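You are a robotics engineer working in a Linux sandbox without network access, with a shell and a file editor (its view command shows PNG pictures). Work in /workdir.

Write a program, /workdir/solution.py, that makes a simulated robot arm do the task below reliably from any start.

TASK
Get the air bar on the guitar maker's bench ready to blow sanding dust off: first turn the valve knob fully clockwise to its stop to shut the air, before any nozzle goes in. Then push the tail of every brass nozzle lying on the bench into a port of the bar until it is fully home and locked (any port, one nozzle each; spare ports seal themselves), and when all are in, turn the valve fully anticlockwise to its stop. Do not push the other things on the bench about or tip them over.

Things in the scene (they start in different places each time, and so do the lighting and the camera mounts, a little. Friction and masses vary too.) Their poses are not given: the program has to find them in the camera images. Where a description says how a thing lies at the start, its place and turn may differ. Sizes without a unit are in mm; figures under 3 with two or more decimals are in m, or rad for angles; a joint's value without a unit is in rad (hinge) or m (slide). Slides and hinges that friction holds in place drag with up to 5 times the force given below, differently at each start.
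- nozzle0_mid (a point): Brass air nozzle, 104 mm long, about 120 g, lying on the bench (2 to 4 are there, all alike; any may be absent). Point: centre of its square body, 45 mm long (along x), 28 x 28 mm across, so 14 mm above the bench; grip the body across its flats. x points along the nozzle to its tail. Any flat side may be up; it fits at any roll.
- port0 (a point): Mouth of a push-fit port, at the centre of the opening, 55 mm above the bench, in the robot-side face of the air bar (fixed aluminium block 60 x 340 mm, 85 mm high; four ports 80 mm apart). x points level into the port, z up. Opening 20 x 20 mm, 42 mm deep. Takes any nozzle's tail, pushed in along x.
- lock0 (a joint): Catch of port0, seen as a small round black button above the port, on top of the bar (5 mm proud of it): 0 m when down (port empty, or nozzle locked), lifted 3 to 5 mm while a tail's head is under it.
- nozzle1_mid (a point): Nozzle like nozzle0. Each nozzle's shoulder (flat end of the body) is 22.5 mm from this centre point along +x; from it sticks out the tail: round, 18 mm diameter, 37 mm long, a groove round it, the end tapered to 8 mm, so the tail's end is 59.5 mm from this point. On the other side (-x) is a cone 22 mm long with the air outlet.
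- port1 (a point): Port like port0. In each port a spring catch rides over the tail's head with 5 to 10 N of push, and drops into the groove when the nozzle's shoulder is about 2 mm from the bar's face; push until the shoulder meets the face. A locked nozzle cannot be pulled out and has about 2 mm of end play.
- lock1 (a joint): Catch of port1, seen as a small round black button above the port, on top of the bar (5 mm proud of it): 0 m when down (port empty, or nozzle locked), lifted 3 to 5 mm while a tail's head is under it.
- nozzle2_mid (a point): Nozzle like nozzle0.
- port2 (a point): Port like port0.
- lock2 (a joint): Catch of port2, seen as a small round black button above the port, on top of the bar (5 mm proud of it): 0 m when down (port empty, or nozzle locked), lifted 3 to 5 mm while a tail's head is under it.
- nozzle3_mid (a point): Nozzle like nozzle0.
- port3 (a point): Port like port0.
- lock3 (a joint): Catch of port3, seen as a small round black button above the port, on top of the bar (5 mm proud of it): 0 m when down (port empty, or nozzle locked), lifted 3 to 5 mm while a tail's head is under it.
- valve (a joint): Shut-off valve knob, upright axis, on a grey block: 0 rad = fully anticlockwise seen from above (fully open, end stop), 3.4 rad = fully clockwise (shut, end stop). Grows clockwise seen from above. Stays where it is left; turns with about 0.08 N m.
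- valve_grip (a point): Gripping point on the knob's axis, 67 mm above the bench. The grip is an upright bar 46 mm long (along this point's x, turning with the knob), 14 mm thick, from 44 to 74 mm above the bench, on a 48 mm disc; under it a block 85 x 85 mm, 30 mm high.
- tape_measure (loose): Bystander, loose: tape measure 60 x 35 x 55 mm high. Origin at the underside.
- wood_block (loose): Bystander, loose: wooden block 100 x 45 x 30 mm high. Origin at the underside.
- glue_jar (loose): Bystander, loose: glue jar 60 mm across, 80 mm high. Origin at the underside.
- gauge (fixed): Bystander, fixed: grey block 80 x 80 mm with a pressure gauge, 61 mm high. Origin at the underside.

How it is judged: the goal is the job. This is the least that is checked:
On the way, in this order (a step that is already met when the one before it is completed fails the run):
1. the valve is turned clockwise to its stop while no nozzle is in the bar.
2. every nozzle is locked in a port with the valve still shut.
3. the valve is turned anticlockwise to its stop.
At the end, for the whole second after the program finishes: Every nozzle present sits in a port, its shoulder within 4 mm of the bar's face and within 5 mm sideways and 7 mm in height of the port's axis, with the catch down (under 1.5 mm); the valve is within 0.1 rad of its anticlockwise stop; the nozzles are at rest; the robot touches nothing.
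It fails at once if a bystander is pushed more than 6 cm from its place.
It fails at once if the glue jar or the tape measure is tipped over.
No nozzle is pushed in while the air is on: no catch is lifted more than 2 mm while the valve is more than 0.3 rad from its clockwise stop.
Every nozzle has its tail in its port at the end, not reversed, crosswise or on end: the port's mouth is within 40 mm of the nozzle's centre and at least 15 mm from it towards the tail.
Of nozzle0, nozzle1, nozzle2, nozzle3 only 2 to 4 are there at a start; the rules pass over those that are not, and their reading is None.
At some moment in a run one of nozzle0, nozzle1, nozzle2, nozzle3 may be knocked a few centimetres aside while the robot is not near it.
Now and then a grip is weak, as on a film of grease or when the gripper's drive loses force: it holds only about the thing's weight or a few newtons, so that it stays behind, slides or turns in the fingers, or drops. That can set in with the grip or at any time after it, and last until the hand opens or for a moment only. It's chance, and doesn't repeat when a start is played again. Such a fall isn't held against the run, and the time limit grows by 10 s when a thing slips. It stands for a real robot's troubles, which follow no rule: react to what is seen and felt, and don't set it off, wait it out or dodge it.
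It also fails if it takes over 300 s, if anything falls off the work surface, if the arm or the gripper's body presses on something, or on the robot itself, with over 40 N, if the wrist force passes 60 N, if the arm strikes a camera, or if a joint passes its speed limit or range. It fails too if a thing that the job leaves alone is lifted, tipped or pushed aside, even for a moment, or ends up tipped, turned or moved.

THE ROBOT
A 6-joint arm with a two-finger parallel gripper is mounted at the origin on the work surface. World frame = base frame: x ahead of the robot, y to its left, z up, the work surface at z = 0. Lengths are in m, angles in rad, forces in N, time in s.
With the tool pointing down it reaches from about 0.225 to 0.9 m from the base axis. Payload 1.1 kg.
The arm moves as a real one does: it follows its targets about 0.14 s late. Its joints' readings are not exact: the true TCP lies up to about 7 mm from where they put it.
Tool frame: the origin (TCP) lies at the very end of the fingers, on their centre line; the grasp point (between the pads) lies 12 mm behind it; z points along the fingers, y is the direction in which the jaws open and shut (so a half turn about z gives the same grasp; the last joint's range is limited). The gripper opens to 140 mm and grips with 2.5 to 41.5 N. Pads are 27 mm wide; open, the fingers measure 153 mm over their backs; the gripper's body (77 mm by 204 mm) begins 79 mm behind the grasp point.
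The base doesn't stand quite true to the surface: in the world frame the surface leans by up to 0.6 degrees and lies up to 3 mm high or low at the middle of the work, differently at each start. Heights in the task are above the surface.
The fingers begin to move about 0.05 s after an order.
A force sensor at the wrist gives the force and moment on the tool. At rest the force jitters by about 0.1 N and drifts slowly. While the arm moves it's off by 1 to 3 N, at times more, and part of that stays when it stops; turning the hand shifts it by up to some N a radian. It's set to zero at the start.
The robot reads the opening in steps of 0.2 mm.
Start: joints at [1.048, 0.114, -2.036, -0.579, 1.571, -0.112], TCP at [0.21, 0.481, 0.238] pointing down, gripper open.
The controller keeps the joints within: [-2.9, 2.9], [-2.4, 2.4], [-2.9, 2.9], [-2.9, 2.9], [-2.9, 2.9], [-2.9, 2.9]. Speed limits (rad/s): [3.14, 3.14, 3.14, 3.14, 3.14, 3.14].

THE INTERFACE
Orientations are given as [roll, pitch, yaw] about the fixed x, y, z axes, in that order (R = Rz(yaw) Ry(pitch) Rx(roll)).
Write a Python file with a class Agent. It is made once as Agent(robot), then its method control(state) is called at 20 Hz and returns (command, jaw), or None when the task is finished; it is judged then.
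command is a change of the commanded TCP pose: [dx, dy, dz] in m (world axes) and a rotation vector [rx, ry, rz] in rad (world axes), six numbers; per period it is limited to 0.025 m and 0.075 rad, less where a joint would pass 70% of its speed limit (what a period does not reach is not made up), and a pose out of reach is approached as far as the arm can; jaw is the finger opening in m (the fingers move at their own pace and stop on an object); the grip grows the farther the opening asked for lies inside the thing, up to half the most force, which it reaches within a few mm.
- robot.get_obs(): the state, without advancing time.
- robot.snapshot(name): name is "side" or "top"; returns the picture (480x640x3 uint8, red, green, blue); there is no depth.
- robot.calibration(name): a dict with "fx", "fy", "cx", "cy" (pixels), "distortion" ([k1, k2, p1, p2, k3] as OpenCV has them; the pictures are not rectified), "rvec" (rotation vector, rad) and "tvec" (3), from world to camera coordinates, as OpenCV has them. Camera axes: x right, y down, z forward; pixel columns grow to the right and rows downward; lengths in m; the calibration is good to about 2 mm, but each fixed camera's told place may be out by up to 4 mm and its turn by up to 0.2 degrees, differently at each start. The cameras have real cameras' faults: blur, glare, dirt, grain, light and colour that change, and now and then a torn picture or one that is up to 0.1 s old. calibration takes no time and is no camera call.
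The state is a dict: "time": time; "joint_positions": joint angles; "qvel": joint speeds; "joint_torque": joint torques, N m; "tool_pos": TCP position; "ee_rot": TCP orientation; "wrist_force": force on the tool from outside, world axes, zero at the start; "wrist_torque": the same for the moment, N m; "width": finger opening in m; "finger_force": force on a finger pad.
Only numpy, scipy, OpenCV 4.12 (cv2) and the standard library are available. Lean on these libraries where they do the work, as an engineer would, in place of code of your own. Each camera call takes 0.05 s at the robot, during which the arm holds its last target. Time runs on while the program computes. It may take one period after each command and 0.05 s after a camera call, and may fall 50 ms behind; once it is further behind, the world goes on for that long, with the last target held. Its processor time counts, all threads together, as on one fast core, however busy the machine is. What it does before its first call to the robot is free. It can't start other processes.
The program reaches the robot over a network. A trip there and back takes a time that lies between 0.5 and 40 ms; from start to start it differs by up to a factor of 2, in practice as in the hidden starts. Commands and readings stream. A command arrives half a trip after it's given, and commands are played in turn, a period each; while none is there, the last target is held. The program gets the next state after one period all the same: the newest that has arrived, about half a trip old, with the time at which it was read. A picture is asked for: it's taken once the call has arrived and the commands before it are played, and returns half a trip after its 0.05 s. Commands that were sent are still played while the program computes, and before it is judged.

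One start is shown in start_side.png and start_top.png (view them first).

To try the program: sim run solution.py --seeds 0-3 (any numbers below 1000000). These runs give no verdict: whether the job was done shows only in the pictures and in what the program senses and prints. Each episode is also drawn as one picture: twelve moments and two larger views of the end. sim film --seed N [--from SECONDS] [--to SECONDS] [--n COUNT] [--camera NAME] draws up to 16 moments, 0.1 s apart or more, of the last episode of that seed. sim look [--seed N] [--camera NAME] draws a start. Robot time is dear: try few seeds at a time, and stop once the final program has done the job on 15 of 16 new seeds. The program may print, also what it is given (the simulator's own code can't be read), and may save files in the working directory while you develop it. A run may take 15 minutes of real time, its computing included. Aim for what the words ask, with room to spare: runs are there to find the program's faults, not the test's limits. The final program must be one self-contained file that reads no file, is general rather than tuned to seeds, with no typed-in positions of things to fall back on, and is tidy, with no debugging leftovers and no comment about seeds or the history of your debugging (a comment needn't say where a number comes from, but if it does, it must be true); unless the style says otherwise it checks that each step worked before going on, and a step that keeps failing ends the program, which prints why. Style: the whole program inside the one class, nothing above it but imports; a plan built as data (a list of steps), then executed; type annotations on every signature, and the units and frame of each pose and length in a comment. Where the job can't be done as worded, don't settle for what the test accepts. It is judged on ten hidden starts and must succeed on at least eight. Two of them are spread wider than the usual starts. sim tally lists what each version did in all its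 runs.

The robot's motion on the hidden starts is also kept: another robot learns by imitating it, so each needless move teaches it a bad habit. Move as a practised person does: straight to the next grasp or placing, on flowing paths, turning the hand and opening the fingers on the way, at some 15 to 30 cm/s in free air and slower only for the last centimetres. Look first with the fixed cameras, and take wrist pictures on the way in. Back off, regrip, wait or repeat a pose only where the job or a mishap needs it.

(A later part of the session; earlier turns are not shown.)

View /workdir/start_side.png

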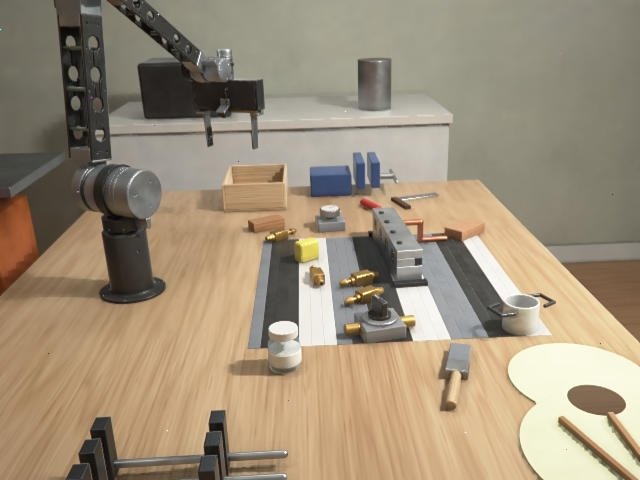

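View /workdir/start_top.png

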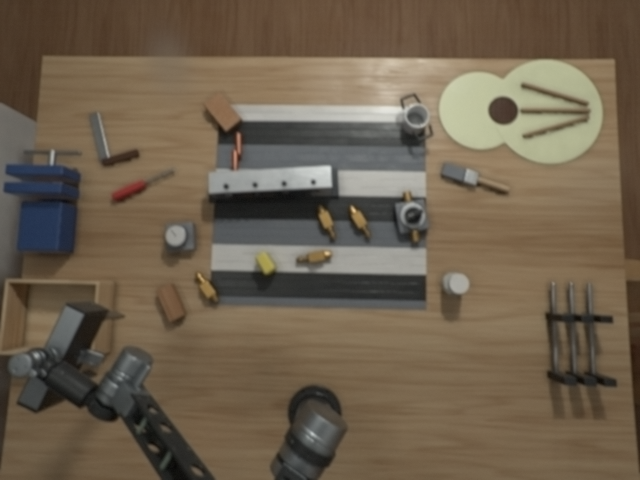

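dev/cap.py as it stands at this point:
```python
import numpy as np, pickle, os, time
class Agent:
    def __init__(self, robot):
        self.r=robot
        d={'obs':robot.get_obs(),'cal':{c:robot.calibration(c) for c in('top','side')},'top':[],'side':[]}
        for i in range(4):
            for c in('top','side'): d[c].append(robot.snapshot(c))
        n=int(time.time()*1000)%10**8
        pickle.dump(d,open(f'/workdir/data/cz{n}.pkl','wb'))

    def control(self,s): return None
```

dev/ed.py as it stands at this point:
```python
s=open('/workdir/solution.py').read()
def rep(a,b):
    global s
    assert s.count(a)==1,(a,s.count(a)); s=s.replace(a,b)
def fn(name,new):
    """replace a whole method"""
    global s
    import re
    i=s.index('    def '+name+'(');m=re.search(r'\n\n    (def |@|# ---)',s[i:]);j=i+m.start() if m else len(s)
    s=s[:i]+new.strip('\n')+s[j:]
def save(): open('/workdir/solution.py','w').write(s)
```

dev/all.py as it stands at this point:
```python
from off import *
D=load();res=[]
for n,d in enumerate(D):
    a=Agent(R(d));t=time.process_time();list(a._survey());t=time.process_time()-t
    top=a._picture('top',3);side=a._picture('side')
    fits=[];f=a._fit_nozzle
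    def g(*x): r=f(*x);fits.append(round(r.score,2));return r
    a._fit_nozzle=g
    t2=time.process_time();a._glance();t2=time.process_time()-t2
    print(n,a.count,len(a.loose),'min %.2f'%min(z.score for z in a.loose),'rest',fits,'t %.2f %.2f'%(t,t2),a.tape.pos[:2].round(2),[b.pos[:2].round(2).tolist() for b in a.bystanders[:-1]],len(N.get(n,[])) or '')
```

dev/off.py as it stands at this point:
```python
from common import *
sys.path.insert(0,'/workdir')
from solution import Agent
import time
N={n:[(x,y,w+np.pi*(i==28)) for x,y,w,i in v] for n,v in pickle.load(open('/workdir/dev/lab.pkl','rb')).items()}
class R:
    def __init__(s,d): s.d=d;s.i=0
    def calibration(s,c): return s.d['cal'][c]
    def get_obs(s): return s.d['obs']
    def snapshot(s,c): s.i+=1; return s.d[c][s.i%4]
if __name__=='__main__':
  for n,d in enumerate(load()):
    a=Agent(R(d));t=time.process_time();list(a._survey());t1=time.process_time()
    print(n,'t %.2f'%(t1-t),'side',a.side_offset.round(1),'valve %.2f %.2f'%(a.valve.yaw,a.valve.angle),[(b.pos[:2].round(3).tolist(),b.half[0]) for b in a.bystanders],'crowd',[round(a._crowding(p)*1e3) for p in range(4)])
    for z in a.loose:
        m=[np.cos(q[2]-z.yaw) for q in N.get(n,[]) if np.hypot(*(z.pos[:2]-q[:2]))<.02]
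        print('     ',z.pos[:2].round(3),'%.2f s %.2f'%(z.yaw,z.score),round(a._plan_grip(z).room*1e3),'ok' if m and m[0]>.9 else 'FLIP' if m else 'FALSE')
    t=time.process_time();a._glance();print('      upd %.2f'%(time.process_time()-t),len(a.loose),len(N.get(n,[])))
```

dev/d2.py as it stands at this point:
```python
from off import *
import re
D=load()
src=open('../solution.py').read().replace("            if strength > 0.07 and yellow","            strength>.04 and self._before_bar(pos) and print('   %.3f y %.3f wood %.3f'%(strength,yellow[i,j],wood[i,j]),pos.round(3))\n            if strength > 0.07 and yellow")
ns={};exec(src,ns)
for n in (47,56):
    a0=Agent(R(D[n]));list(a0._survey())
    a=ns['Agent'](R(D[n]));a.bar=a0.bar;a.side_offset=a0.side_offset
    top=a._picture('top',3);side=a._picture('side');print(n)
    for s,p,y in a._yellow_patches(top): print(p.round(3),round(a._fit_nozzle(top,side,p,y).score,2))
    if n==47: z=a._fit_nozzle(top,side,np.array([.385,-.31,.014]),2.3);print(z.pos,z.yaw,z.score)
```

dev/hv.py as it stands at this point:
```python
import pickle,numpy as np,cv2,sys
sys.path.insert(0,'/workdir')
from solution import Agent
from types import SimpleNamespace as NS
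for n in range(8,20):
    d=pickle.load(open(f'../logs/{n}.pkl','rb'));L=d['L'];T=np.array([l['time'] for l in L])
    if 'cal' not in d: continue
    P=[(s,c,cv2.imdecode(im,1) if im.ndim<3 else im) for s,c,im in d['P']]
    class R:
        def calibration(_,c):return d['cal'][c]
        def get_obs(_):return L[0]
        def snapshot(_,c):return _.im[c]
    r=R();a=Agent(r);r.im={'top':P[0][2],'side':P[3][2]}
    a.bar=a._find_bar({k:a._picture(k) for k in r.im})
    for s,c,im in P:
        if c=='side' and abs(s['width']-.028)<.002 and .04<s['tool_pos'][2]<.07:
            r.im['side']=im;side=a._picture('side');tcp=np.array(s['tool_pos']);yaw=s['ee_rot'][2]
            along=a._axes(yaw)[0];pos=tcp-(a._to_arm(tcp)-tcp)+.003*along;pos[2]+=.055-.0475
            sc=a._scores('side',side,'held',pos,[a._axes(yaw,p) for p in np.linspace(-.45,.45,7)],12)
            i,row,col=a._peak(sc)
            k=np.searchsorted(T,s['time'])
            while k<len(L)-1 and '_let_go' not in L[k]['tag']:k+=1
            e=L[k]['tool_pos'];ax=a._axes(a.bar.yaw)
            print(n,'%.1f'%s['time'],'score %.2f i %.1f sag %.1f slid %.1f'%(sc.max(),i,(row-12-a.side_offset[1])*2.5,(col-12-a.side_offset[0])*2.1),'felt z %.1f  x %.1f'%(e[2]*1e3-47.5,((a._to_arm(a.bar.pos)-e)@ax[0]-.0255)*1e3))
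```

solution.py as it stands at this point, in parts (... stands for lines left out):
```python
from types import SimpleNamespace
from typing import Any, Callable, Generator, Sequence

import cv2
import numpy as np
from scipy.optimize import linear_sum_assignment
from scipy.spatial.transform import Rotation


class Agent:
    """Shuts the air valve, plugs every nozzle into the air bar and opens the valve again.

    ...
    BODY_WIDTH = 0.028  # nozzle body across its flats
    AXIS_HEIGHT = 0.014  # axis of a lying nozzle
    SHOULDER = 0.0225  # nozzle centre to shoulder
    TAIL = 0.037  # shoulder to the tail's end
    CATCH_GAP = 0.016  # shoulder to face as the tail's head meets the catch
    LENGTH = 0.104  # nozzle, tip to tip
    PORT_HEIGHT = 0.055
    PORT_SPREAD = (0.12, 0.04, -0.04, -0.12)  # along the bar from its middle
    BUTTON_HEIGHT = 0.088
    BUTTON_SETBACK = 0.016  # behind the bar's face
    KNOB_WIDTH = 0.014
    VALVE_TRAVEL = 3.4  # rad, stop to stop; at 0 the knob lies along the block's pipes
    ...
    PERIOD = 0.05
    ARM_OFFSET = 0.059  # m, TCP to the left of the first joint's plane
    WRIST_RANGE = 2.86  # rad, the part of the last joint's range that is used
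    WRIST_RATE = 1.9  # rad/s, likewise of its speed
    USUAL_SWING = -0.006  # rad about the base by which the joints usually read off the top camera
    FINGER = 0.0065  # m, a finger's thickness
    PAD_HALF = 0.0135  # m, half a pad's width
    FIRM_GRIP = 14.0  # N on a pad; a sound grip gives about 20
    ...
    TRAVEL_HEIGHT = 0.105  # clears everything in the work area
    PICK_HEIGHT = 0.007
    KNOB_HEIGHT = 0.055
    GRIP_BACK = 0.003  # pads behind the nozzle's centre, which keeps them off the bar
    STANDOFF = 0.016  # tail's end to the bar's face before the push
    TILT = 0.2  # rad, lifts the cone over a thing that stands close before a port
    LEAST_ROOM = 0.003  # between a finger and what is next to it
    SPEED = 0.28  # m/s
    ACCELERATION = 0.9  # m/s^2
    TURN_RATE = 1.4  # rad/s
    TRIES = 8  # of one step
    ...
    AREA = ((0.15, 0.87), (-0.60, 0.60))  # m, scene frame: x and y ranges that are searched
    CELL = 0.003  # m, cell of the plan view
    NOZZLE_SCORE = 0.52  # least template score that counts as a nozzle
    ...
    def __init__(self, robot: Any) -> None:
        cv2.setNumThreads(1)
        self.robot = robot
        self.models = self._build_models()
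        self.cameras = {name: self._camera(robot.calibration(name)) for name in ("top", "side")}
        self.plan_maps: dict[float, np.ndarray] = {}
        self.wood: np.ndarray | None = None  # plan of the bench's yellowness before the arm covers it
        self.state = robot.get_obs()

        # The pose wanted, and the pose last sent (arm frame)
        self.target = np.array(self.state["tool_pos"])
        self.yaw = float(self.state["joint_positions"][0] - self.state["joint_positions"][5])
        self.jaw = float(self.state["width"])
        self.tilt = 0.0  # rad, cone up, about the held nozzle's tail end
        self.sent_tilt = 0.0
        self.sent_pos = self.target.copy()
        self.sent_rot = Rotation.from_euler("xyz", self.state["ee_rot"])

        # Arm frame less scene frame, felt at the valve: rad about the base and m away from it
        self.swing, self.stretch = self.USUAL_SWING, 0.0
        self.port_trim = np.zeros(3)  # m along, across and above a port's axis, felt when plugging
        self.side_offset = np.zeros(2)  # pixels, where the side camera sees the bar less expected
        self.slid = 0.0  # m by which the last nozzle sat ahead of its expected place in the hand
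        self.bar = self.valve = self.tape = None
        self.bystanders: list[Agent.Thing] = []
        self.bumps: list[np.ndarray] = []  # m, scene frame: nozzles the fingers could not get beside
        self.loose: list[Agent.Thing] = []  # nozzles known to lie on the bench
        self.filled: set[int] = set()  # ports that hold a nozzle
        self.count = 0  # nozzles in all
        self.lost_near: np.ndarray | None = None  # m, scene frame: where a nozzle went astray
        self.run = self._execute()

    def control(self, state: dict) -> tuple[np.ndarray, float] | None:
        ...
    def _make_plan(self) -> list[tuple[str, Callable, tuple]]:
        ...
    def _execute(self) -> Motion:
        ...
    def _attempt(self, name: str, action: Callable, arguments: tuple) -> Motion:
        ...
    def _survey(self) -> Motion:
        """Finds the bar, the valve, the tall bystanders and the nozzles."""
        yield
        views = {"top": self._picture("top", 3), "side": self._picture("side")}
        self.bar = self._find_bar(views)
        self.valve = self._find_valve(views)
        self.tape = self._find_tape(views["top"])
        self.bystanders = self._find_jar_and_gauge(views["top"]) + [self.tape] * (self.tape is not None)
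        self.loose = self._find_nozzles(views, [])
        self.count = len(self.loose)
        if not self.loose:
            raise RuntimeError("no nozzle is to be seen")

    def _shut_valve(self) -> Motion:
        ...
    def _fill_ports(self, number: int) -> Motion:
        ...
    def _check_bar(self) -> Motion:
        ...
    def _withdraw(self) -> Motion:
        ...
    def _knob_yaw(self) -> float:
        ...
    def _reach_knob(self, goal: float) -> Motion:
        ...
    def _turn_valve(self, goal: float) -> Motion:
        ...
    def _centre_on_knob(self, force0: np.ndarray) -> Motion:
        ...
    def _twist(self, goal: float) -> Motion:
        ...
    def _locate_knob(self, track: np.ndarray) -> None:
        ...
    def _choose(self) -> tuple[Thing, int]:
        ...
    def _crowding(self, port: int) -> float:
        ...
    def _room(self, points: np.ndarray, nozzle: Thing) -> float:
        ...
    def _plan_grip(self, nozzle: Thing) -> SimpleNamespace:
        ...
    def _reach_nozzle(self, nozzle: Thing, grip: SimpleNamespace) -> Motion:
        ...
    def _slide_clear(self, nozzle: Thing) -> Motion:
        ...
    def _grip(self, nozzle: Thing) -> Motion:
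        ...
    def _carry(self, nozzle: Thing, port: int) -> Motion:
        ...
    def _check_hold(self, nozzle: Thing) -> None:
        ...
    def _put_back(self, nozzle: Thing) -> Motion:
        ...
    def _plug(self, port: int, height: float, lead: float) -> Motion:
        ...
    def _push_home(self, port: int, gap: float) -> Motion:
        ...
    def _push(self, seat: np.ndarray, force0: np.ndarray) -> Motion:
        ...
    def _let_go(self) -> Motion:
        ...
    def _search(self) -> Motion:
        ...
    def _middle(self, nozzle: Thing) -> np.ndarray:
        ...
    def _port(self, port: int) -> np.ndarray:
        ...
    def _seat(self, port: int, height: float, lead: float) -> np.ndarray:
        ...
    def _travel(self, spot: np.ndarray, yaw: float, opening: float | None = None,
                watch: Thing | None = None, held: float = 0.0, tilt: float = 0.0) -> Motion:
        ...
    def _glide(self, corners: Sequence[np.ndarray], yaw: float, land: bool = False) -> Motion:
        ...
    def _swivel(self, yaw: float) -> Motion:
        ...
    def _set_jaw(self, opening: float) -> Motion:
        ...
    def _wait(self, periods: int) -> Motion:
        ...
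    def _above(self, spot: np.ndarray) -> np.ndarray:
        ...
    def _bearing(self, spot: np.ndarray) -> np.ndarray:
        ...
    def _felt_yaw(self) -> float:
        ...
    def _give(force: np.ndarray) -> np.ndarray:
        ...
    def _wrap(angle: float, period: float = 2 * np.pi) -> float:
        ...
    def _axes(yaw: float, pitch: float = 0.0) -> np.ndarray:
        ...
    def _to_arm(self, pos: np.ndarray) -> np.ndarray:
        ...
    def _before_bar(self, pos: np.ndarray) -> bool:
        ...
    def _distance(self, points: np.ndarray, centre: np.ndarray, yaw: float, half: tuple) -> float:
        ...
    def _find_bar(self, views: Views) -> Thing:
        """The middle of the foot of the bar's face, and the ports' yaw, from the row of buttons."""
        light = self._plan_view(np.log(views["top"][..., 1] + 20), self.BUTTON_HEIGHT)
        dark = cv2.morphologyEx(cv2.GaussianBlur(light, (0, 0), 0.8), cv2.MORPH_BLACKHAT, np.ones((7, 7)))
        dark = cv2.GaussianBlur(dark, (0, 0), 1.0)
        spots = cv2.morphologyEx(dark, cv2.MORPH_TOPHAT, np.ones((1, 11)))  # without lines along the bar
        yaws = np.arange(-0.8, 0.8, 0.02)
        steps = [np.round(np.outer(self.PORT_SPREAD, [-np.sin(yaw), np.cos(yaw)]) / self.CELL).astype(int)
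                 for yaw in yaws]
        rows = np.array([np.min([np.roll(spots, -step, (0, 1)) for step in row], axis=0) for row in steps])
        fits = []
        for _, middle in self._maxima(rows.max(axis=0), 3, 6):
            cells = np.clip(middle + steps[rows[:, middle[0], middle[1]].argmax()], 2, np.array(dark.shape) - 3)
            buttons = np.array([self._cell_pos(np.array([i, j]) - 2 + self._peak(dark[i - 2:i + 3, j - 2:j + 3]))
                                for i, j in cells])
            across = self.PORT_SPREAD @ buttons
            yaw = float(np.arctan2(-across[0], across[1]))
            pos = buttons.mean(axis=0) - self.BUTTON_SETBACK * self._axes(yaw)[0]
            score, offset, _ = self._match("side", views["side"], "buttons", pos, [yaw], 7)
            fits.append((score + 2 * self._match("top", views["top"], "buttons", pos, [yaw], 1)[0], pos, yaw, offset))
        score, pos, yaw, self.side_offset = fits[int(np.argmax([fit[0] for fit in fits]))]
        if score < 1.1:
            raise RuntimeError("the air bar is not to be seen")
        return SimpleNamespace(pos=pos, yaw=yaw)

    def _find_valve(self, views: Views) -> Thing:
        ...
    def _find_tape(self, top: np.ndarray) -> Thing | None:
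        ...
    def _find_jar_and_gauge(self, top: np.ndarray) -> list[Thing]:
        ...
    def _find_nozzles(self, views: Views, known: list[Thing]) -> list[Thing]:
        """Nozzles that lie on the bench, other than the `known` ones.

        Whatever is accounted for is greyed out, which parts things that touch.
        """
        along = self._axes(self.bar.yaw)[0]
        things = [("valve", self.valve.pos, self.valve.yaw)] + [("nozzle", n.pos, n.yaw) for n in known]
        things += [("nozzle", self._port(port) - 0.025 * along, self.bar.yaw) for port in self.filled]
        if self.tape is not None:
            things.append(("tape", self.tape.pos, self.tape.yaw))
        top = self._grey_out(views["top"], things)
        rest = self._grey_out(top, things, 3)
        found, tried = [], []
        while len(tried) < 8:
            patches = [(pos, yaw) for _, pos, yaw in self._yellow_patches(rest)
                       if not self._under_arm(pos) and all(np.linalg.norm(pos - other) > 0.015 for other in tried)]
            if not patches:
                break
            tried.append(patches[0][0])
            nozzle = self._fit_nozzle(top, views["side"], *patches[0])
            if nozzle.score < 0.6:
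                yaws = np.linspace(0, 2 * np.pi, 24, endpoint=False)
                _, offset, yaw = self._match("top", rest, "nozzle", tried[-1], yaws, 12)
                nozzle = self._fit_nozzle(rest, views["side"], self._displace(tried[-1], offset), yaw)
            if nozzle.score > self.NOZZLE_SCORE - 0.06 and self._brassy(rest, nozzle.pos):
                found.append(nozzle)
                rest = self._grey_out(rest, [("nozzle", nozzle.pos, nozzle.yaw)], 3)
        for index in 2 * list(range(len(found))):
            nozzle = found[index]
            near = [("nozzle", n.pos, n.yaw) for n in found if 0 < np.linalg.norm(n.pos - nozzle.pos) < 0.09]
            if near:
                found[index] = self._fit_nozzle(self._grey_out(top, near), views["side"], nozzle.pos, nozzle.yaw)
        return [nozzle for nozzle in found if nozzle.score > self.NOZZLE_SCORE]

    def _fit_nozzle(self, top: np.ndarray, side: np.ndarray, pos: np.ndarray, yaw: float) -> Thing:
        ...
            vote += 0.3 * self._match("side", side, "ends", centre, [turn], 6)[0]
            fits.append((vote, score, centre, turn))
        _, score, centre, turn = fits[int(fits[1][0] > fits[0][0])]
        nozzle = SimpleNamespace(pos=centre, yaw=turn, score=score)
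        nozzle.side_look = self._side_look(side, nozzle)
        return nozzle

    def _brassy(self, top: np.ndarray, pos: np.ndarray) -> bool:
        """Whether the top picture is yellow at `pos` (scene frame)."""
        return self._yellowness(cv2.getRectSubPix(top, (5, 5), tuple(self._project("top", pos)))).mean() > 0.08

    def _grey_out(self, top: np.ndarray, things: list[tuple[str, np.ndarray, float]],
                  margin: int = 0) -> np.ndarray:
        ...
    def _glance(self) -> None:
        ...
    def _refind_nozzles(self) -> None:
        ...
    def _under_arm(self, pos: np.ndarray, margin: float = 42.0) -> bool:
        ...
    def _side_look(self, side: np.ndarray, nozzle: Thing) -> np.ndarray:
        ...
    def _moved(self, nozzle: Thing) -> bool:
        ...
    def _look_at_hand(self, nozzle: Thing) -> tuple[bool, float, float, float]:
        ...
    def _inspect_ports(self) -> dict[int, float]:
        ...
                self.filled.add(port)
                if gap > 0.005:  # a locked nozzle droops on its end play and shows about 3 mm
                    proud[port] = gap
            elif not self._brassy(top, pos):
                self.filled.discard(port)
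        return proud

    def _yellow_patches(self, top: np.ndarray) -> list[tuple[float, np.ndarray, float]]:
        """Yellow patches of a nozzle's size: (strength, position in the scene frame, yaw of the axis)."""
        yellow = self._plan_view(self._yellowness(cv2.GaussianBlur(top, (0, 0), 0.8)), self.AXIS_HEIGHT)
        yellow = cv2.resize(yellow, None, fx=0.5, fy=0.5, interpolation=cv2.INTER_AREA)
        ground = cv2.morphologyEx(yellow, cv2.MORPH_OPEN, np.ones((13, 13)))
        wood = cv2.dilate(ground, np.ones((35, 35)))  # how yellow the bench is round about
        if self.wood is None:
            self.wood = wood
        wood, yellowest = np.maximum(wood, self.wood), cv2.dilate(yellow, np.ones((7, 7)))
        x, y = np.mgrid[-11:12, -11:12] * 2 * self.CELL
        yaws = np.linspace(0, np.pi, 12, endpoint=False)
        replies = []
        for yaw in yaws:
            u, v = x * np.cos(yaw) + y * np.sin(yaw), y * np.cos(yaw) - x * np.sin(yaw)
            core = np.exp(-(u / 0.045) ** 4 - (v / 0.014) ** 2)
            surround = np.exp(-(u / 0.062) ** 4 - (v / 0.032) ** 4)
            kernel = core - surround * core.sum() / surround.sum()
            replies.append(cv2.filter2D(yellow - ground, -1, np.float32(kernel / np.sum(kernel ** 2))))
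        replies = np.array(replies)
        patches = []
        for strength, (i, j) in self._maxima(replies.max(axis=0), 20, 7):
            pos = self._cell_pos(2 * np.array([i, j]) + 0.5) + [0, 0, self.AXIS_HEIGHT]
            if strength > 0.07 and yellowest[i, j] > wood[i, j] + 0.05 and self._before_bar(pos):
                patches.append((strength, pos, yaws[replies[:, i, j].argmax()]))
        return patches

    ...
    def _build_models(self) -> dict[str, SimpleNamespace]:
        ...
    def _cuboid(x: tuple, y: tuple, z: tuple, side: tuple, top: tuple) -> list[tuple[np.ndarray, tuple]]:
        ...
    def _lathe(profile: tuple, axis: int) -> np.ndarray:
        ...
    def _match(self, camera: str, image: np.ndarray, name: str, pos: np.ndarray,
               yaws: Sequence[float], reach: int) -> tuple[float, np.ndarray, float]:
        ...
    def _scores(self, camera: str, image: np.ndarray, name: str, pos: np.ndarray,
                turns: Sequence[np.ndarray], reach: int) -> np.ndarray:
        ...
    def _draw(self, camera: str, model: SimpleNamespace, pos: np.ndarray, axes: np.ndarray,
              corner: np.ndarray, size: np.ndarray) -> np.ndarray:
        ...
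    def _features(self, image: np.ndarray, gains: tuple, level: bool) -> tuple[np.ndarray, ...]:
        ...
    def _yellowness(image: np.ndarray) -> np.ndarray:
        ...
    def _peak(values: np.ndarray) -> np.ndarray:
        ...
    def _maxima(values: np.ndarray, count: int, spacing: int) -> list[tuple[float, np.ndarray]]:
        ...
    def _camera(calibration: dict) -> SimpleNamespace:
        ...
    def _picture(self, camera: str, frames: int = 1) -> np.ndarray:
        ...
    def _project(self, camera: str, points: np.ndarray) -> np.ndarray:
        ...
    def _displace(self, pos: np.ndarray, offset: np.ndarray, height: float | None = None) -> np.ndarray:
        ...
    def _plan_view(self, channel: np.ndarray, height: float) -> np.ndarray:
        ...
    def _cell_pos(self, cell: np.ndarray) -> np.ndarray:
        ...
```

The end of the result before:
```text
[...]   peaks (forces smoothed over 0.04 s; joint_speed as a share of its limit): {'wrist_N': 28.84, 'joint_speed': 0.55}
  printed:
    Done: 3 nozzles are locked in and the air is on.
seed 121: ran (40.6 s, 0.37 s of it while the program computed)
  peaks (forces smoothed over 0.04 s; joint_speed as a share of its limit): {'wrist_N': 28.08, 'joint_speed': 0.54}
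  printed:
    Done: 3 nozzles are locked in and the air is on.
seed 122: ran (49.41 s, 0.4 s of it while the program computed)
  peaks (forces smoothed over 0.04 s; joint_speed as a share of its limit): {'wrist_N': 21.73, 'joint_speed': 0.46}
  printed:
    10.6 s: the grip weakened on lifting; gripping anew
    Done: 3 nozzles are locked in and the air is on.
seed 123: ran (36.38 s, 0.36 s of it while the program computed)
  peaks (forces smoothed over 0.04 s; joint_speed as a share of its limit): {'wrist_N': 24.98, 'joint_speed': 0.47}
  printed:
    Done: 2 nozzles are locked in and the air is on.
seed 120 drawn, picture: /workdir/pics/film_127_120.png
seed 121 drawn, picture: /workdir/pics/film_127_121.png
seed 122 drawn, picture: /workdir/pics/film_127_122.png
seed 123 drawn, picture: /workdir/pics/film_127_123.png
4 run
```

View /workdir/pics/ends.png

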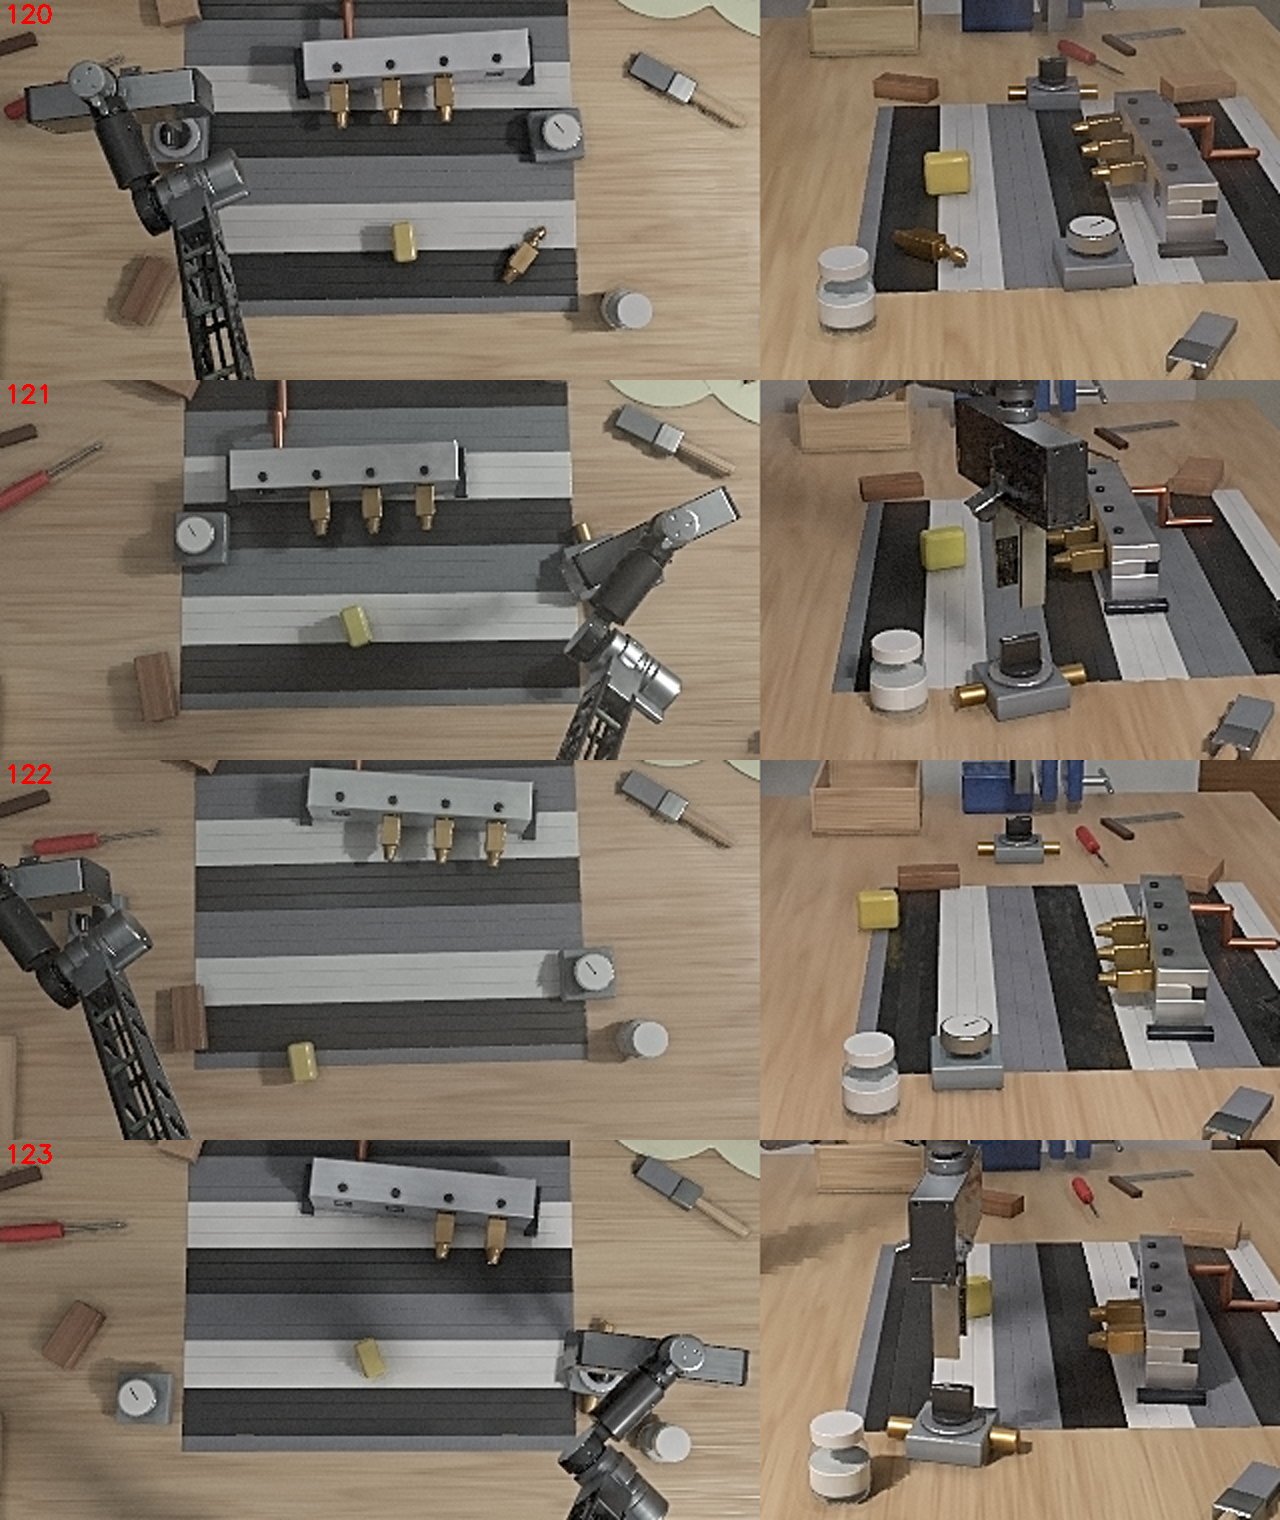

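```bash
cd /workdir && sim run dev/cap.py --seeds 120 2>&1 | tail -1; cd dev; sed -i 's/for n in (47,56):/for n in (72,):/; s/    if n==47: z=.*/    cv2.imwrite("..\/pics\/a.png",np.hstack([cv2.resize(q,None,fx=2.5,fy=2.5,interpolation=cv2.INTER_CUBIC) for q in (top[120:360,180:500,::-1].clip(0,255).astype(np.uint8),cv2.cvtColor((a._yellowness(top)[120:360,180:500]*600).clip(0,255).astype(np.uint8),8))]));print(a0.tape,a0.loose and [(z.pos,z.score) for z in a0.loose])/' d2.py; python3 d2.py
```

View /workdir/pics/a.png

```text
1 run
72
   0.342 y 0.264 wood 0.027 [ 0.511 -0.004  0.014]
   0.336 y 0.260 wood 0.011 [ 0.53  -0.094  0.014]
   0.328 y 0.255 wood 0.000 [0.476 0.152 0.014]
   0.322 y 0.323 wood 0.046 [ 0.403 -0.04   0.014]
   0.218 y 0.208 wood 0.173 [ 0.386 -0.232  0.014]
   0.170 y 0.174 wood 0.005 [ 0.56  -0.124  0.014]
   0.160 y 0.152 wood 0.000 [0.446 0.182 0.014]
   0.155 y 0.177 wood 0.007 [0.554 0.002 0.014]
   0.146 y 0.165 wood 0.027 [0.47  0.002 0.014]
   0.145 y 0.147 wood 0.010 [0.505 0.122 0.014]
   0.123 y 0.172 wood 0.175 [ 0.314 -0.334  0.014]
   0.119 y 0.144 wood 0.027 [ 0.494 -0.07   0.014]
   0.104 y 0.113 wood 0.165 [ 0.35  -0.208  0.014]
   0.098 y 0.080 wood 0.175 [ 0.362 -0.046  0.014]
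   0.088 y 0.185 wood 0.184 [0.511 0.302 0.014]
   0.085 y 0.171 wood 0.184 [0.62  0.596 0.014]
   0.074 y 0.202 wood 0.183 [0.632 0.302 0.014]
[ 0.511 -0.004  0.014] 0.7
[ 0.53  -0.094  0.014] 0.71
[0.476 0.152 0.014] 0.7
[ 0.403 -0.04   0.014] 0.58
[ 0.56  -0.124  0.014] 0.56
[0.446 0.182 0.014] 0.63
[0.554 0.002 0.014] 0.43
[0.47  0.002 0.014] 0.49
[0.505 0.122 0.014] 0.51
[ 0.494 -0.07   0.014] 0.56
[ 0.362 -0.046  0.014] 0.46
[0.511 0.302 0.014] 0.4
[0.632 0.302 0.014] 0.44
namespace(pos=array([ 0.40191984, -0.04184735,  0.        ]), yaw=0.0812938099091935, half=(0.03, 0.0175)) [(array([ 0.50373746, -0.00679112,  0.014     ]), 0.6976406122698928), (array([ 0.52910603, -0.09737595,  0.014     ]), 0.7068441094774189), (array([0.47095055, 0.15772597, 0.014     ]), 0.7018710248398059)]
```

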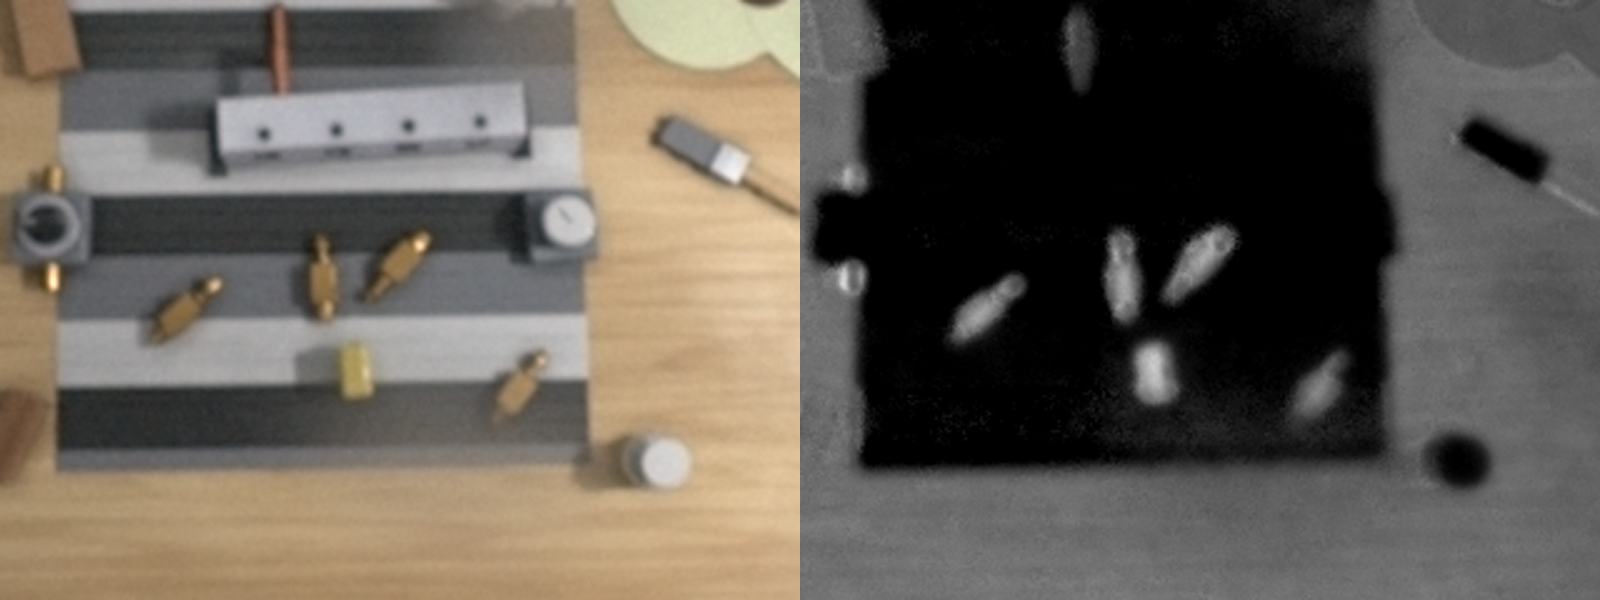

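```bash
cd /workdir/dev && cp ../solution.py old.py && cat > e17.py <<'E'
from ed import *
rep('''        wood = cv2.dilate(ground, np.ones((35, 35)))  # how yellow the bench is round about
        if self.wood is None:
            self.wood = wood
        wood, yellowest = np.maximum(wood, self.wood), cv2.dilate(yellow, np.ones((7, 7)))
''','''        wood = ground
        for _ in range(30):  # floods the strips of bench that show between things
            wood = np.minimum(cv2.dilate(wood, np.ones((3, 3))), yellow)
        if self.wood is None:
            self.wood = wood
        above_wood = cv2.dilate(yellow - np.maximum(wood, self.wood), np.ones((5, 5)))
''')
rep("yellowest[i, j] > wood[i, j] + 0.05","above_wood[i, j] > 0.04")
save()
E
python3 e17.py; python3 all.py | cut -c1-70 > all2.txt; grep -v "rest \[\]" all2.txt; for f in all1 all2; do cut -d' ' -f2 $f.txt | tr -d '\n'; echo; done;  cut -d' ' -f3 all2.txt | tr -d '\n'; echo; python3 off.py | grep -c " ok"
cat > rp.py <<'E'
import pickle,numpy as np,cv2,sys
sys.path.insert(0,'/workdir')
from solution import Agent
from old import Agent as Old
tot=0
for n in range(9,27):
    d=pickle.load(open(f'../logs/{n}.pkl','rb'));L=d['L']
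    if 'cal' not in d or not d['P']: continue
    P=[(s,c,cv2.imdecode(im,1) if im.ndim<3 else im) for s,c,im in d['P']]
    class R:
        def calibration(_,c):return d['cal'][c]
        def get_obs(_):return L[0]
        def snapshot(_,c):return _.im[c]
    r=R();r.im={'top':P[0][2],'side':P[3][2]};A=[Old(r),Agent(r)]
    for a in A: list(a._survey())
    for s,c,im in P[4:]:
        r.im[c]=im
        if c!='top':continue
        out=[]
        for a in A:
            a.state=s;a.yaw=s['ee_rot'][2];a.filled={p for p in range(4) if a._brassy(a._picture('top'),a._port(p)-.025*a._axes(a.bar.yaw)[0])}
            out.append(sorted((z.pos[:2].round(2).tolist(),round(z.score,2)) for z in a._find_nozzles({k:a._picture(k) for k in r.im},[])))
        tot+=1
        if len(out[0])!=len(out[1]): print(n,round(s['time'],1),*out,sep='\n   ')
print(tot)
E
python3 rp.py
```

```text
2 3 3 min 0.67 rest [0.54, 0.66] t 1.96 0.41 [0.38 0.02] [[0.62, 0.33]
22 3 3 min 0.68 rest [0.62] t 1.76 0.22 [ 0.41 -0.04] [[0.46, 0.35], [
34 3 3 min 0.64 rest [0.44, 0.45] t 2.06 0.41 [ 0.45 -0.  ] [[0.36, -0
41 3 3 min 0.66 rest [0.54, 0.54, 0.66, 0.66, 0.71] t 1.65 0.86 [ 0.43
243343422332444223332432244243322434322243443424334442444434324243243434
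2433434223324442233324322442433224343222434434243344424444343242432434344
2433434223324442233324322442433224343222434434243344424444343242432434344
108
21
   14.6
   [([0.47, -0.04], 0.71)]
   [([0.47, -0.04], 0.71), ([0.6, -0.33], 0.63)]
21
   26.6
   []
   [([0.6, -0.33], 0.64)]
21
   33.5
   []
   [([0.6, -0.33], 0.63)]
23
   6.6
   [([0.42, 0.17], 0.69), ([0.47, -0.04], 0.72), ([0.52, 0.08], 0.74), ([0.57, -0.17], 0.74)]
   [([0.42, 0.17], 0.69), ([0.47, -0.04], 0.72), ([0.52, 0.08], 0.74), ([0.57, -0.17], 0.74), ([0.6, -0.33], 0.64)]
159
```

```bash
cd /workdir/dev && cat > d3.py <<'E'
from off import *
d=pickle.load(open('../logs/23.pkl','rb'));P=[(s,c,cv2.imdecode(im,1)) for s,c,im in d['P']]
D=load()
cases=[dict(cal=d['cal'],obs=d['L'][0],top=[P[4][2]]*4,side=[P[5][2]]*4),D[2],D[22],D[41],D[34]]
o=[]
for i,c in enumerate(cases):
    a=Agent(R(c if i else dict(c,top=[P[0][2]]*4)));list(a._survey());a.robot=R(c)
    f=a._fit_nozzle;fits=[]
    def g(*x): r=f(*x);fits.append(r);return r
    a._fit_nozzle=g;a._glance();print(i,[(z.pos[:2].round(2).tolist(),round(z.score,2)) for z in fits],len(a.loose))
    top=a._picture('top');z=fits[0];u,v=a._project('top',z.pos).astype(int)
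    w=top[v-40:v+40,u-40:u+40];o.append(cv2.resize(np.vstack([w[...,::-1],np.dstack([a._yellowness(w)*600]*3)]).clip(0,255).astype(np.uint8),None,fx=4,fy=4,interpolation=cv2.INTER_CUBIC))
cv2.imwrite('../pics/a.png',np.hstack(o))
E
python3 d3.py
```

View /workdir/pics/a.png

```text
0 [([0.6, -0.33], 0.64), ([0.47, -0.04], 0.72), ([0.52, 0.08], 0.74), ([0.42, 0.17], 0.69), ([0.57, -0.17], 0.74), ([0.6, -0.33], 0.64)] 4
1 [([0.37, 0.07], 0.54), ([0.37, 0.08], 0.66)] 3
2 [([0.37, -0.13], 0.62)] 3
3 [([0.66, -0.56], 0.54), ([0.65, -0.56], 0.54), ([0.42, 0.27], 0.66), ([0.48, -0.34], 0.66), ([0.5, 0.13], 0.71)] 3
4 [([0.59, -0.49], 0.44), ([0.59, -0.46], 0.45)] 3
```

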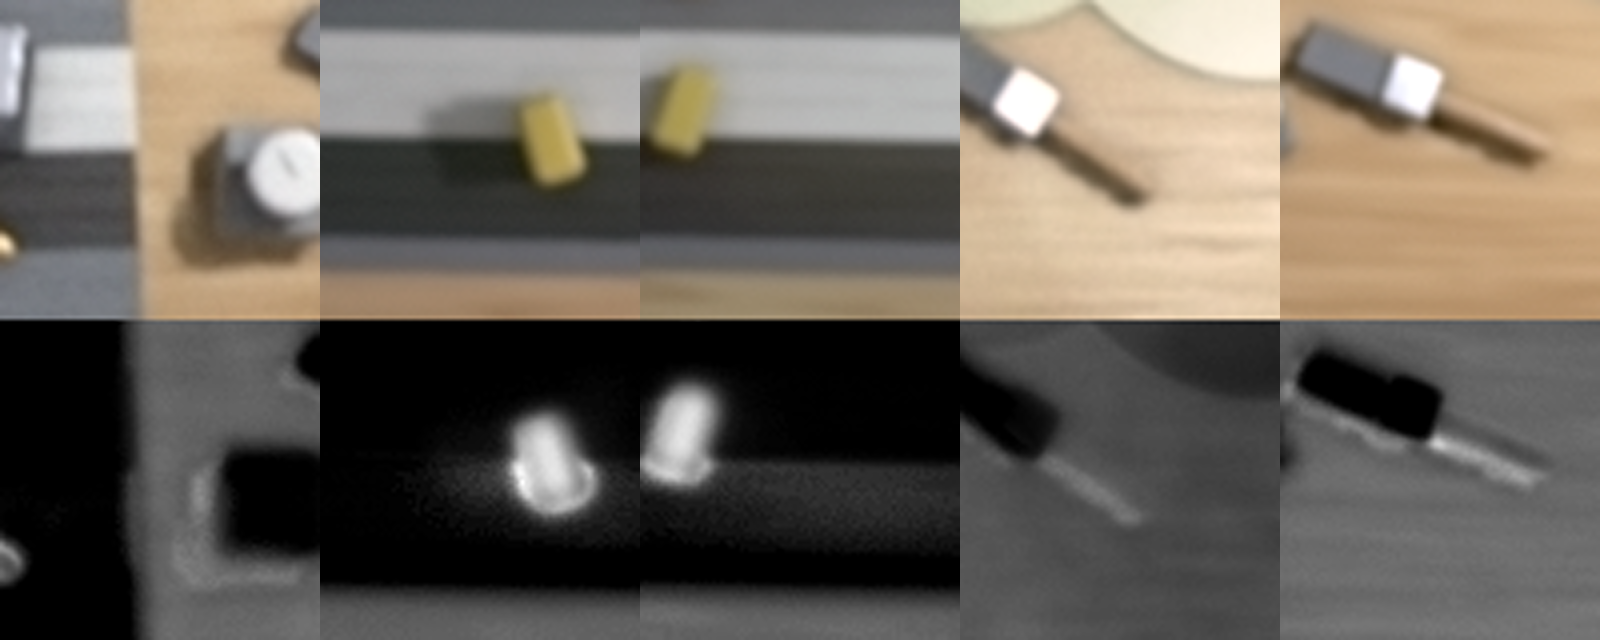

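```bash
cd /workdir/dev && cat > d4.py <<'E'
from off import *
src=open('../solution.py').read().replace("above_wood[i, j] > 0.04","above_wood[i, j] > 0.02").replace("        x, y = np.mgrid[-11","        self.ex=yellow-np.maximum(wood,self.wood)\n        x, y = np.mgrid[-11")
ns={};exec(src,ns)
D=load()
for n in range(9,27):
    d=pickle.load(open(f'../logs/{n}.pkl','rb'))
    if n in (9,10,11,13,15,16,17,19,22,23,26): P=[cv2.imdecode(p[2],1) for p in d['P'][:4]];D.append(dict(cal=d['cal'],obs=d['L'][0],top=P[:3]+P[:1],side=[P[3]]*4))
T=[];F=[]
for n,d in enumerate(D):
    a0=Agent(R(d));list(a0._survey())
    a=ns['Agent'](R(d));a.__dict__.update({k:getattr(a0,k) for k in('bar','valve','tape','side_offset','bystanders')});a._brassy=lambda *x:True
    v={k:a._picture(k) for k in('top','side')};a._yellow_patches(v['top']);ex=a.ex.copy()
    for z in a._find_nozzles(v,[]):
        ax=a._axes(z.yaw);pts=np.array([z.pos+[u,w,0]@ax for u in(-.015,0,.015) for w in(-.004,.004)])
        c=((pts[:,:2]-np.array(a.AREA)[:,0])/.003-.5)/2
        e=cv2.remap(ex,np.float32(c[None,:,::-1]),None,1).mean()
        r,g,b=cv2.getRectSubPix(v['top'],(5,5),tuple(a._project('top',z.pos))).mean((0,1))
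        y=a._yellowness(np.float32([[[r,g,b]]]))[0,0]
        row=[n,*z.pos[:2],z.score,e,y,a._match('side',v['side'],'nozzle',z.pos,[z.yaw],6)[0],np.median(z.side_look),np.percentile(z.side_look,75)]
        (T if any(np.linalg.norm(z.pos-q.pos)<.015 for q in a0.loose) else F).append(row)
np.set_printoptions(precision=3,suppress=True,linewidth=150)
T=np.array(T);print(len(T),'n x y score excess yellow side sidemed side75')
for k in range(3,9): print(k);print(T[np.argsort(T[:,k])[:4]])
print('false');print(np.array(F))
E
python3 d4.py
```

```text
266 n x y score excess yellow side sidemed side75
3
[[56.     0.522  0.327  0.556  0.098  0.292  0.528  0.263  0.288]
 [68.     0.429 -0.307  0.609  0.099  0.287  0.68   0.28   0.307]
 [75.     0.469 -0.301  0.614  0.094  0.277  0.568  0.21   0.243]
 [76.     0.469 -0.301  0.614  0.094  0.277  0.568  0.21   0.243]]
4
[[43.     0.537 -0.287  0.677  0.042  0.238  0.537  0.224  0.25 ]
 [47.     0.381 -0.31   0.637  0.051  0.217  0.656  0.221  0.234]
 [41.     0.419  0.274  0.671  0.059  0.241  0.524  0.215  0.23 ]
 [54.     0.494 -0.303  0.654  0.059  0.243  0.671  0.194  0.213]]
5
[[41.     0.502  0.127  0.717  0.102  0.123  0.608  0.239  0.268]
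 [11.     0.432 -0.134  0.693  0.137  0.144  0.434  0.     0.072]
 [73.     0.432 -0.134  0.693  0.138  0.144  0.408  0.008  0.086]
 [47.     0.437 -0.165  0.663  0.134  0.144  0.694  0.234  0.256]]
6
[[23.     0.401  0.165  0.696  0.216  0.244  0.327  0.27   0.368]
 [24.     0.469  0.099  0.688  0.25   0.271  0.339  0.274  0.359]
 [43.     0.408  0.093  0.685  0.218  0.254  0.357  0.254  0.328]
 [21.     0.421  0.144  0.69   0.237  0.262  0.362  0.23   0.299]]
7
[[11.     0.432 -0.134  0.693  0.137  0.144  0.434  0.     0.072]
 [57.     0.341 -0.259  0.751  0.079  0.238  0.379  0.     0.025]
 [73.     0.432 -0.134  0.693  0.138  0.144  0.408  0.008  0.086]
 [71.     0.535 -0.086  0.757  0.234  0.253  0.573  0.085  0.114]]
8
[[57.     0.341 -0.259  0.751  0.079  0.238  0.379  0.     0.025]
 [11.     0.432 -0.134  0.693  0.137  0.144  0.434  0.     0.072]
 [73.     0.432 -0.134  0.693  0.138  0.144  0.408  0.008  0.086]
 [71.     0.535 -0.086  0.757  0.234  0.253  0.573  0.085  0.114]]
false
[[ 2.     0.37   0.079  0.658  0.047  0.071  0.617  0.412  0.42 ]
 [ 4.     0.385 -0.351  0.556  0.013  0.181  0.339  0.004  0.023]
 [ 6.     0.571 -0.328  0.586  0.007  0.16   0.4    0.034  0.119]
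 [ 6.     0.599 -0.381  0.585  0.006  0.161  0.586  0.15   0.153]
 [ 6.     0.653 -0.326  0.639  0.007  0.154  0.367  0.     0.065]
 [18.     0.328 -0.338  0.621  0.01   0.167  0.492  0.043  0.141]
 [22.     0.371 -0.127  0.621  0.042  0.077  0.527  0.03   0.051]
 [22.     0.353 -0.222  0.626  0.018  0.064  0.477  0.009  0.018]
 [24.     0.651 -0.318  0.602  0.003  0.186  0.392  0.     0.049]
 [24.     0.684  0.563  0.541  0.003  0.195  0.526  0.168  0.175]
 [24.     0.308 -0.327  0.525  0.008  0.189  0.356  0.031  0.041]
 [31.     0.45  -0.326  0.606  0.001  0.162  0.366  0.029  0.138]
 [34.     0.607 -0.413  0.535  0.004  0.177  0.526  0.138  0.143]
 [37.     0.591  0.32   0.525  0.003  0.169  0.494  0.116  0.161]
 [37.     0.482 -0.281  0.528  0.     0.     0.44   0.     0.   ]
 [41.     0.655 -0.557  0.542  0.02   0.148  0.441  0.187  0.196]
 [55.     0.374 -0.322  0.569  0.001  0.171  0.407  0.082  0.181]
 [68.     0.613 -0.326  0.551  0.001  0.169  0.41   0.037  0.127]
 [75.     0.567  0.323  0.604  0.001  0.148  0.52   0.108  0.133]
 [76.     0.567  0.323  0.604  0.001  0.148  0.52   0.108  0.133]
 [82.     0.594 -0.33   0.699  0.001  0.164  0.331  0.     0.017]]
```

```bash
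cd /workdir/dev && cat > e18.py <<'E'
from ed import *
rep('''    def _yellow_patches(self, top: np.ndarray) -> list[tuple[float, np.ndarray, float]]:
        """Yellow patches of a nozzle's size: (strength, position in the scene frame, yaw of the axis)."""
''','''    def _yellow_plans(self, top: np.ndarray) -> tuple[np.ndarray, np.ndarray]:
        """Plans, in cells of twice CELL, of the yellowness above the ground's and above the bare wood's."""
''')
rep('''        above_wood = cv2.dilate(yellow - np.maximum(wood, self.wood), np.ones((5, 5)))
''','''        return yellow - ground, yellow - np.maximum(wood, self.wood)

    def _yellow_patches(self, top: np.ndarray) -> list[tuple[float, np.ndarray, float]]:
        """Yellow patches of a nozzle's size: (strength, position in the scene frame, yaw of the axis)."""
        above_ground, above_wood = self._yellow_plans(top)
        above_wood = cv2.dilate(above_wood, np.ones((5, 5)))
''')
rep("cv2.filter2D(yellow - ground,","cv2.filter2D(above_ground,")
rep("above_wood[i, j] > 0.04","above_wood[i, j] > 0.035")
rep("            if nozzle.score > self.NOZZLE_SCORE - 0.06 and self._brassy(rest, nozzle.pos):","            if nozzle.score > self.NOZZLE_SCORE - 0.06 and self._stands_out(rest, nozzle):")
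rep('''    def _brassy(self''','''    def _stands_out(self, top: np.ndarray, nozzle: Thing) -> bool:
        """Whether a nozzle's body is yellow, and more so than a strip of wood would be."""
        body = nozzle.pos + np.mgrid[-0.015:0.015:3j, -0.004:0.004:2j, 0:1].reshape(3, -1).T @ self._axes(nozzle.yaw)
        cells = ((body - self._cell_pos(np.full(2, 0.5)))[:, :2] / (2 * self.CELL)).T
        above_wood = map_coordinates(self._yellow_plans(top)[1], cells, order=1).mean()
        return above_wood > 0.028 and self._brassy(top, nozzle.pos)

    def _brassy(self''')
rep(".mean() > 0.08",".mean() > 0.095")
rep("from scipy.optimize","from scipy.ndimage import map_coordinates\nfrom scipy.optimize")
save()
E
python3 e18.py; python3 all.py | cut -c1-70 > all3.txt; grep -v "rest \[\]" all3.txt; for f in all2 all3; do cut -d' ' -f2 $f.txt | tr -d '\n'; echo; done;  cut -d' ' -f3 all3.txt | tr -d '\n'; echo; python3 rp.py; awk 'length>120{print FNR": "length}' ../solution.py
```

```text
2 3 3 min 0.67 rest [0.54, 0.66] t 1.64 0.32 [0.38 0.02] [[0.62, 0.33]
22 3 3 min 0.68 rest [0.62] t 1.46 0.17 [ 0.41 -0.04] [[0.46, 0.35], [
34 3 3 min 0.64 rest [0.44, 0.45] t 1.71 0.39 [ 0.45 -0.  ] [[0.36, -0
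41 3 3 min 0.66 rest [0.54, 0.54] t 1.37 0.38 [ 0.43 -0.01] [[0.36, -0
55 4 4 min 0.63 rest [0.57, 0.59] t 1.51 0.33 [0.36 0.13] [[0.34, -0.3
2433434223324442233324322442433224343222434434243344424444343242432434344
2433434223324442233324322442433224343222434434243344424444343242432434344
2433434223324442233324322442433224343222434434243344424444343242432434344
159
```

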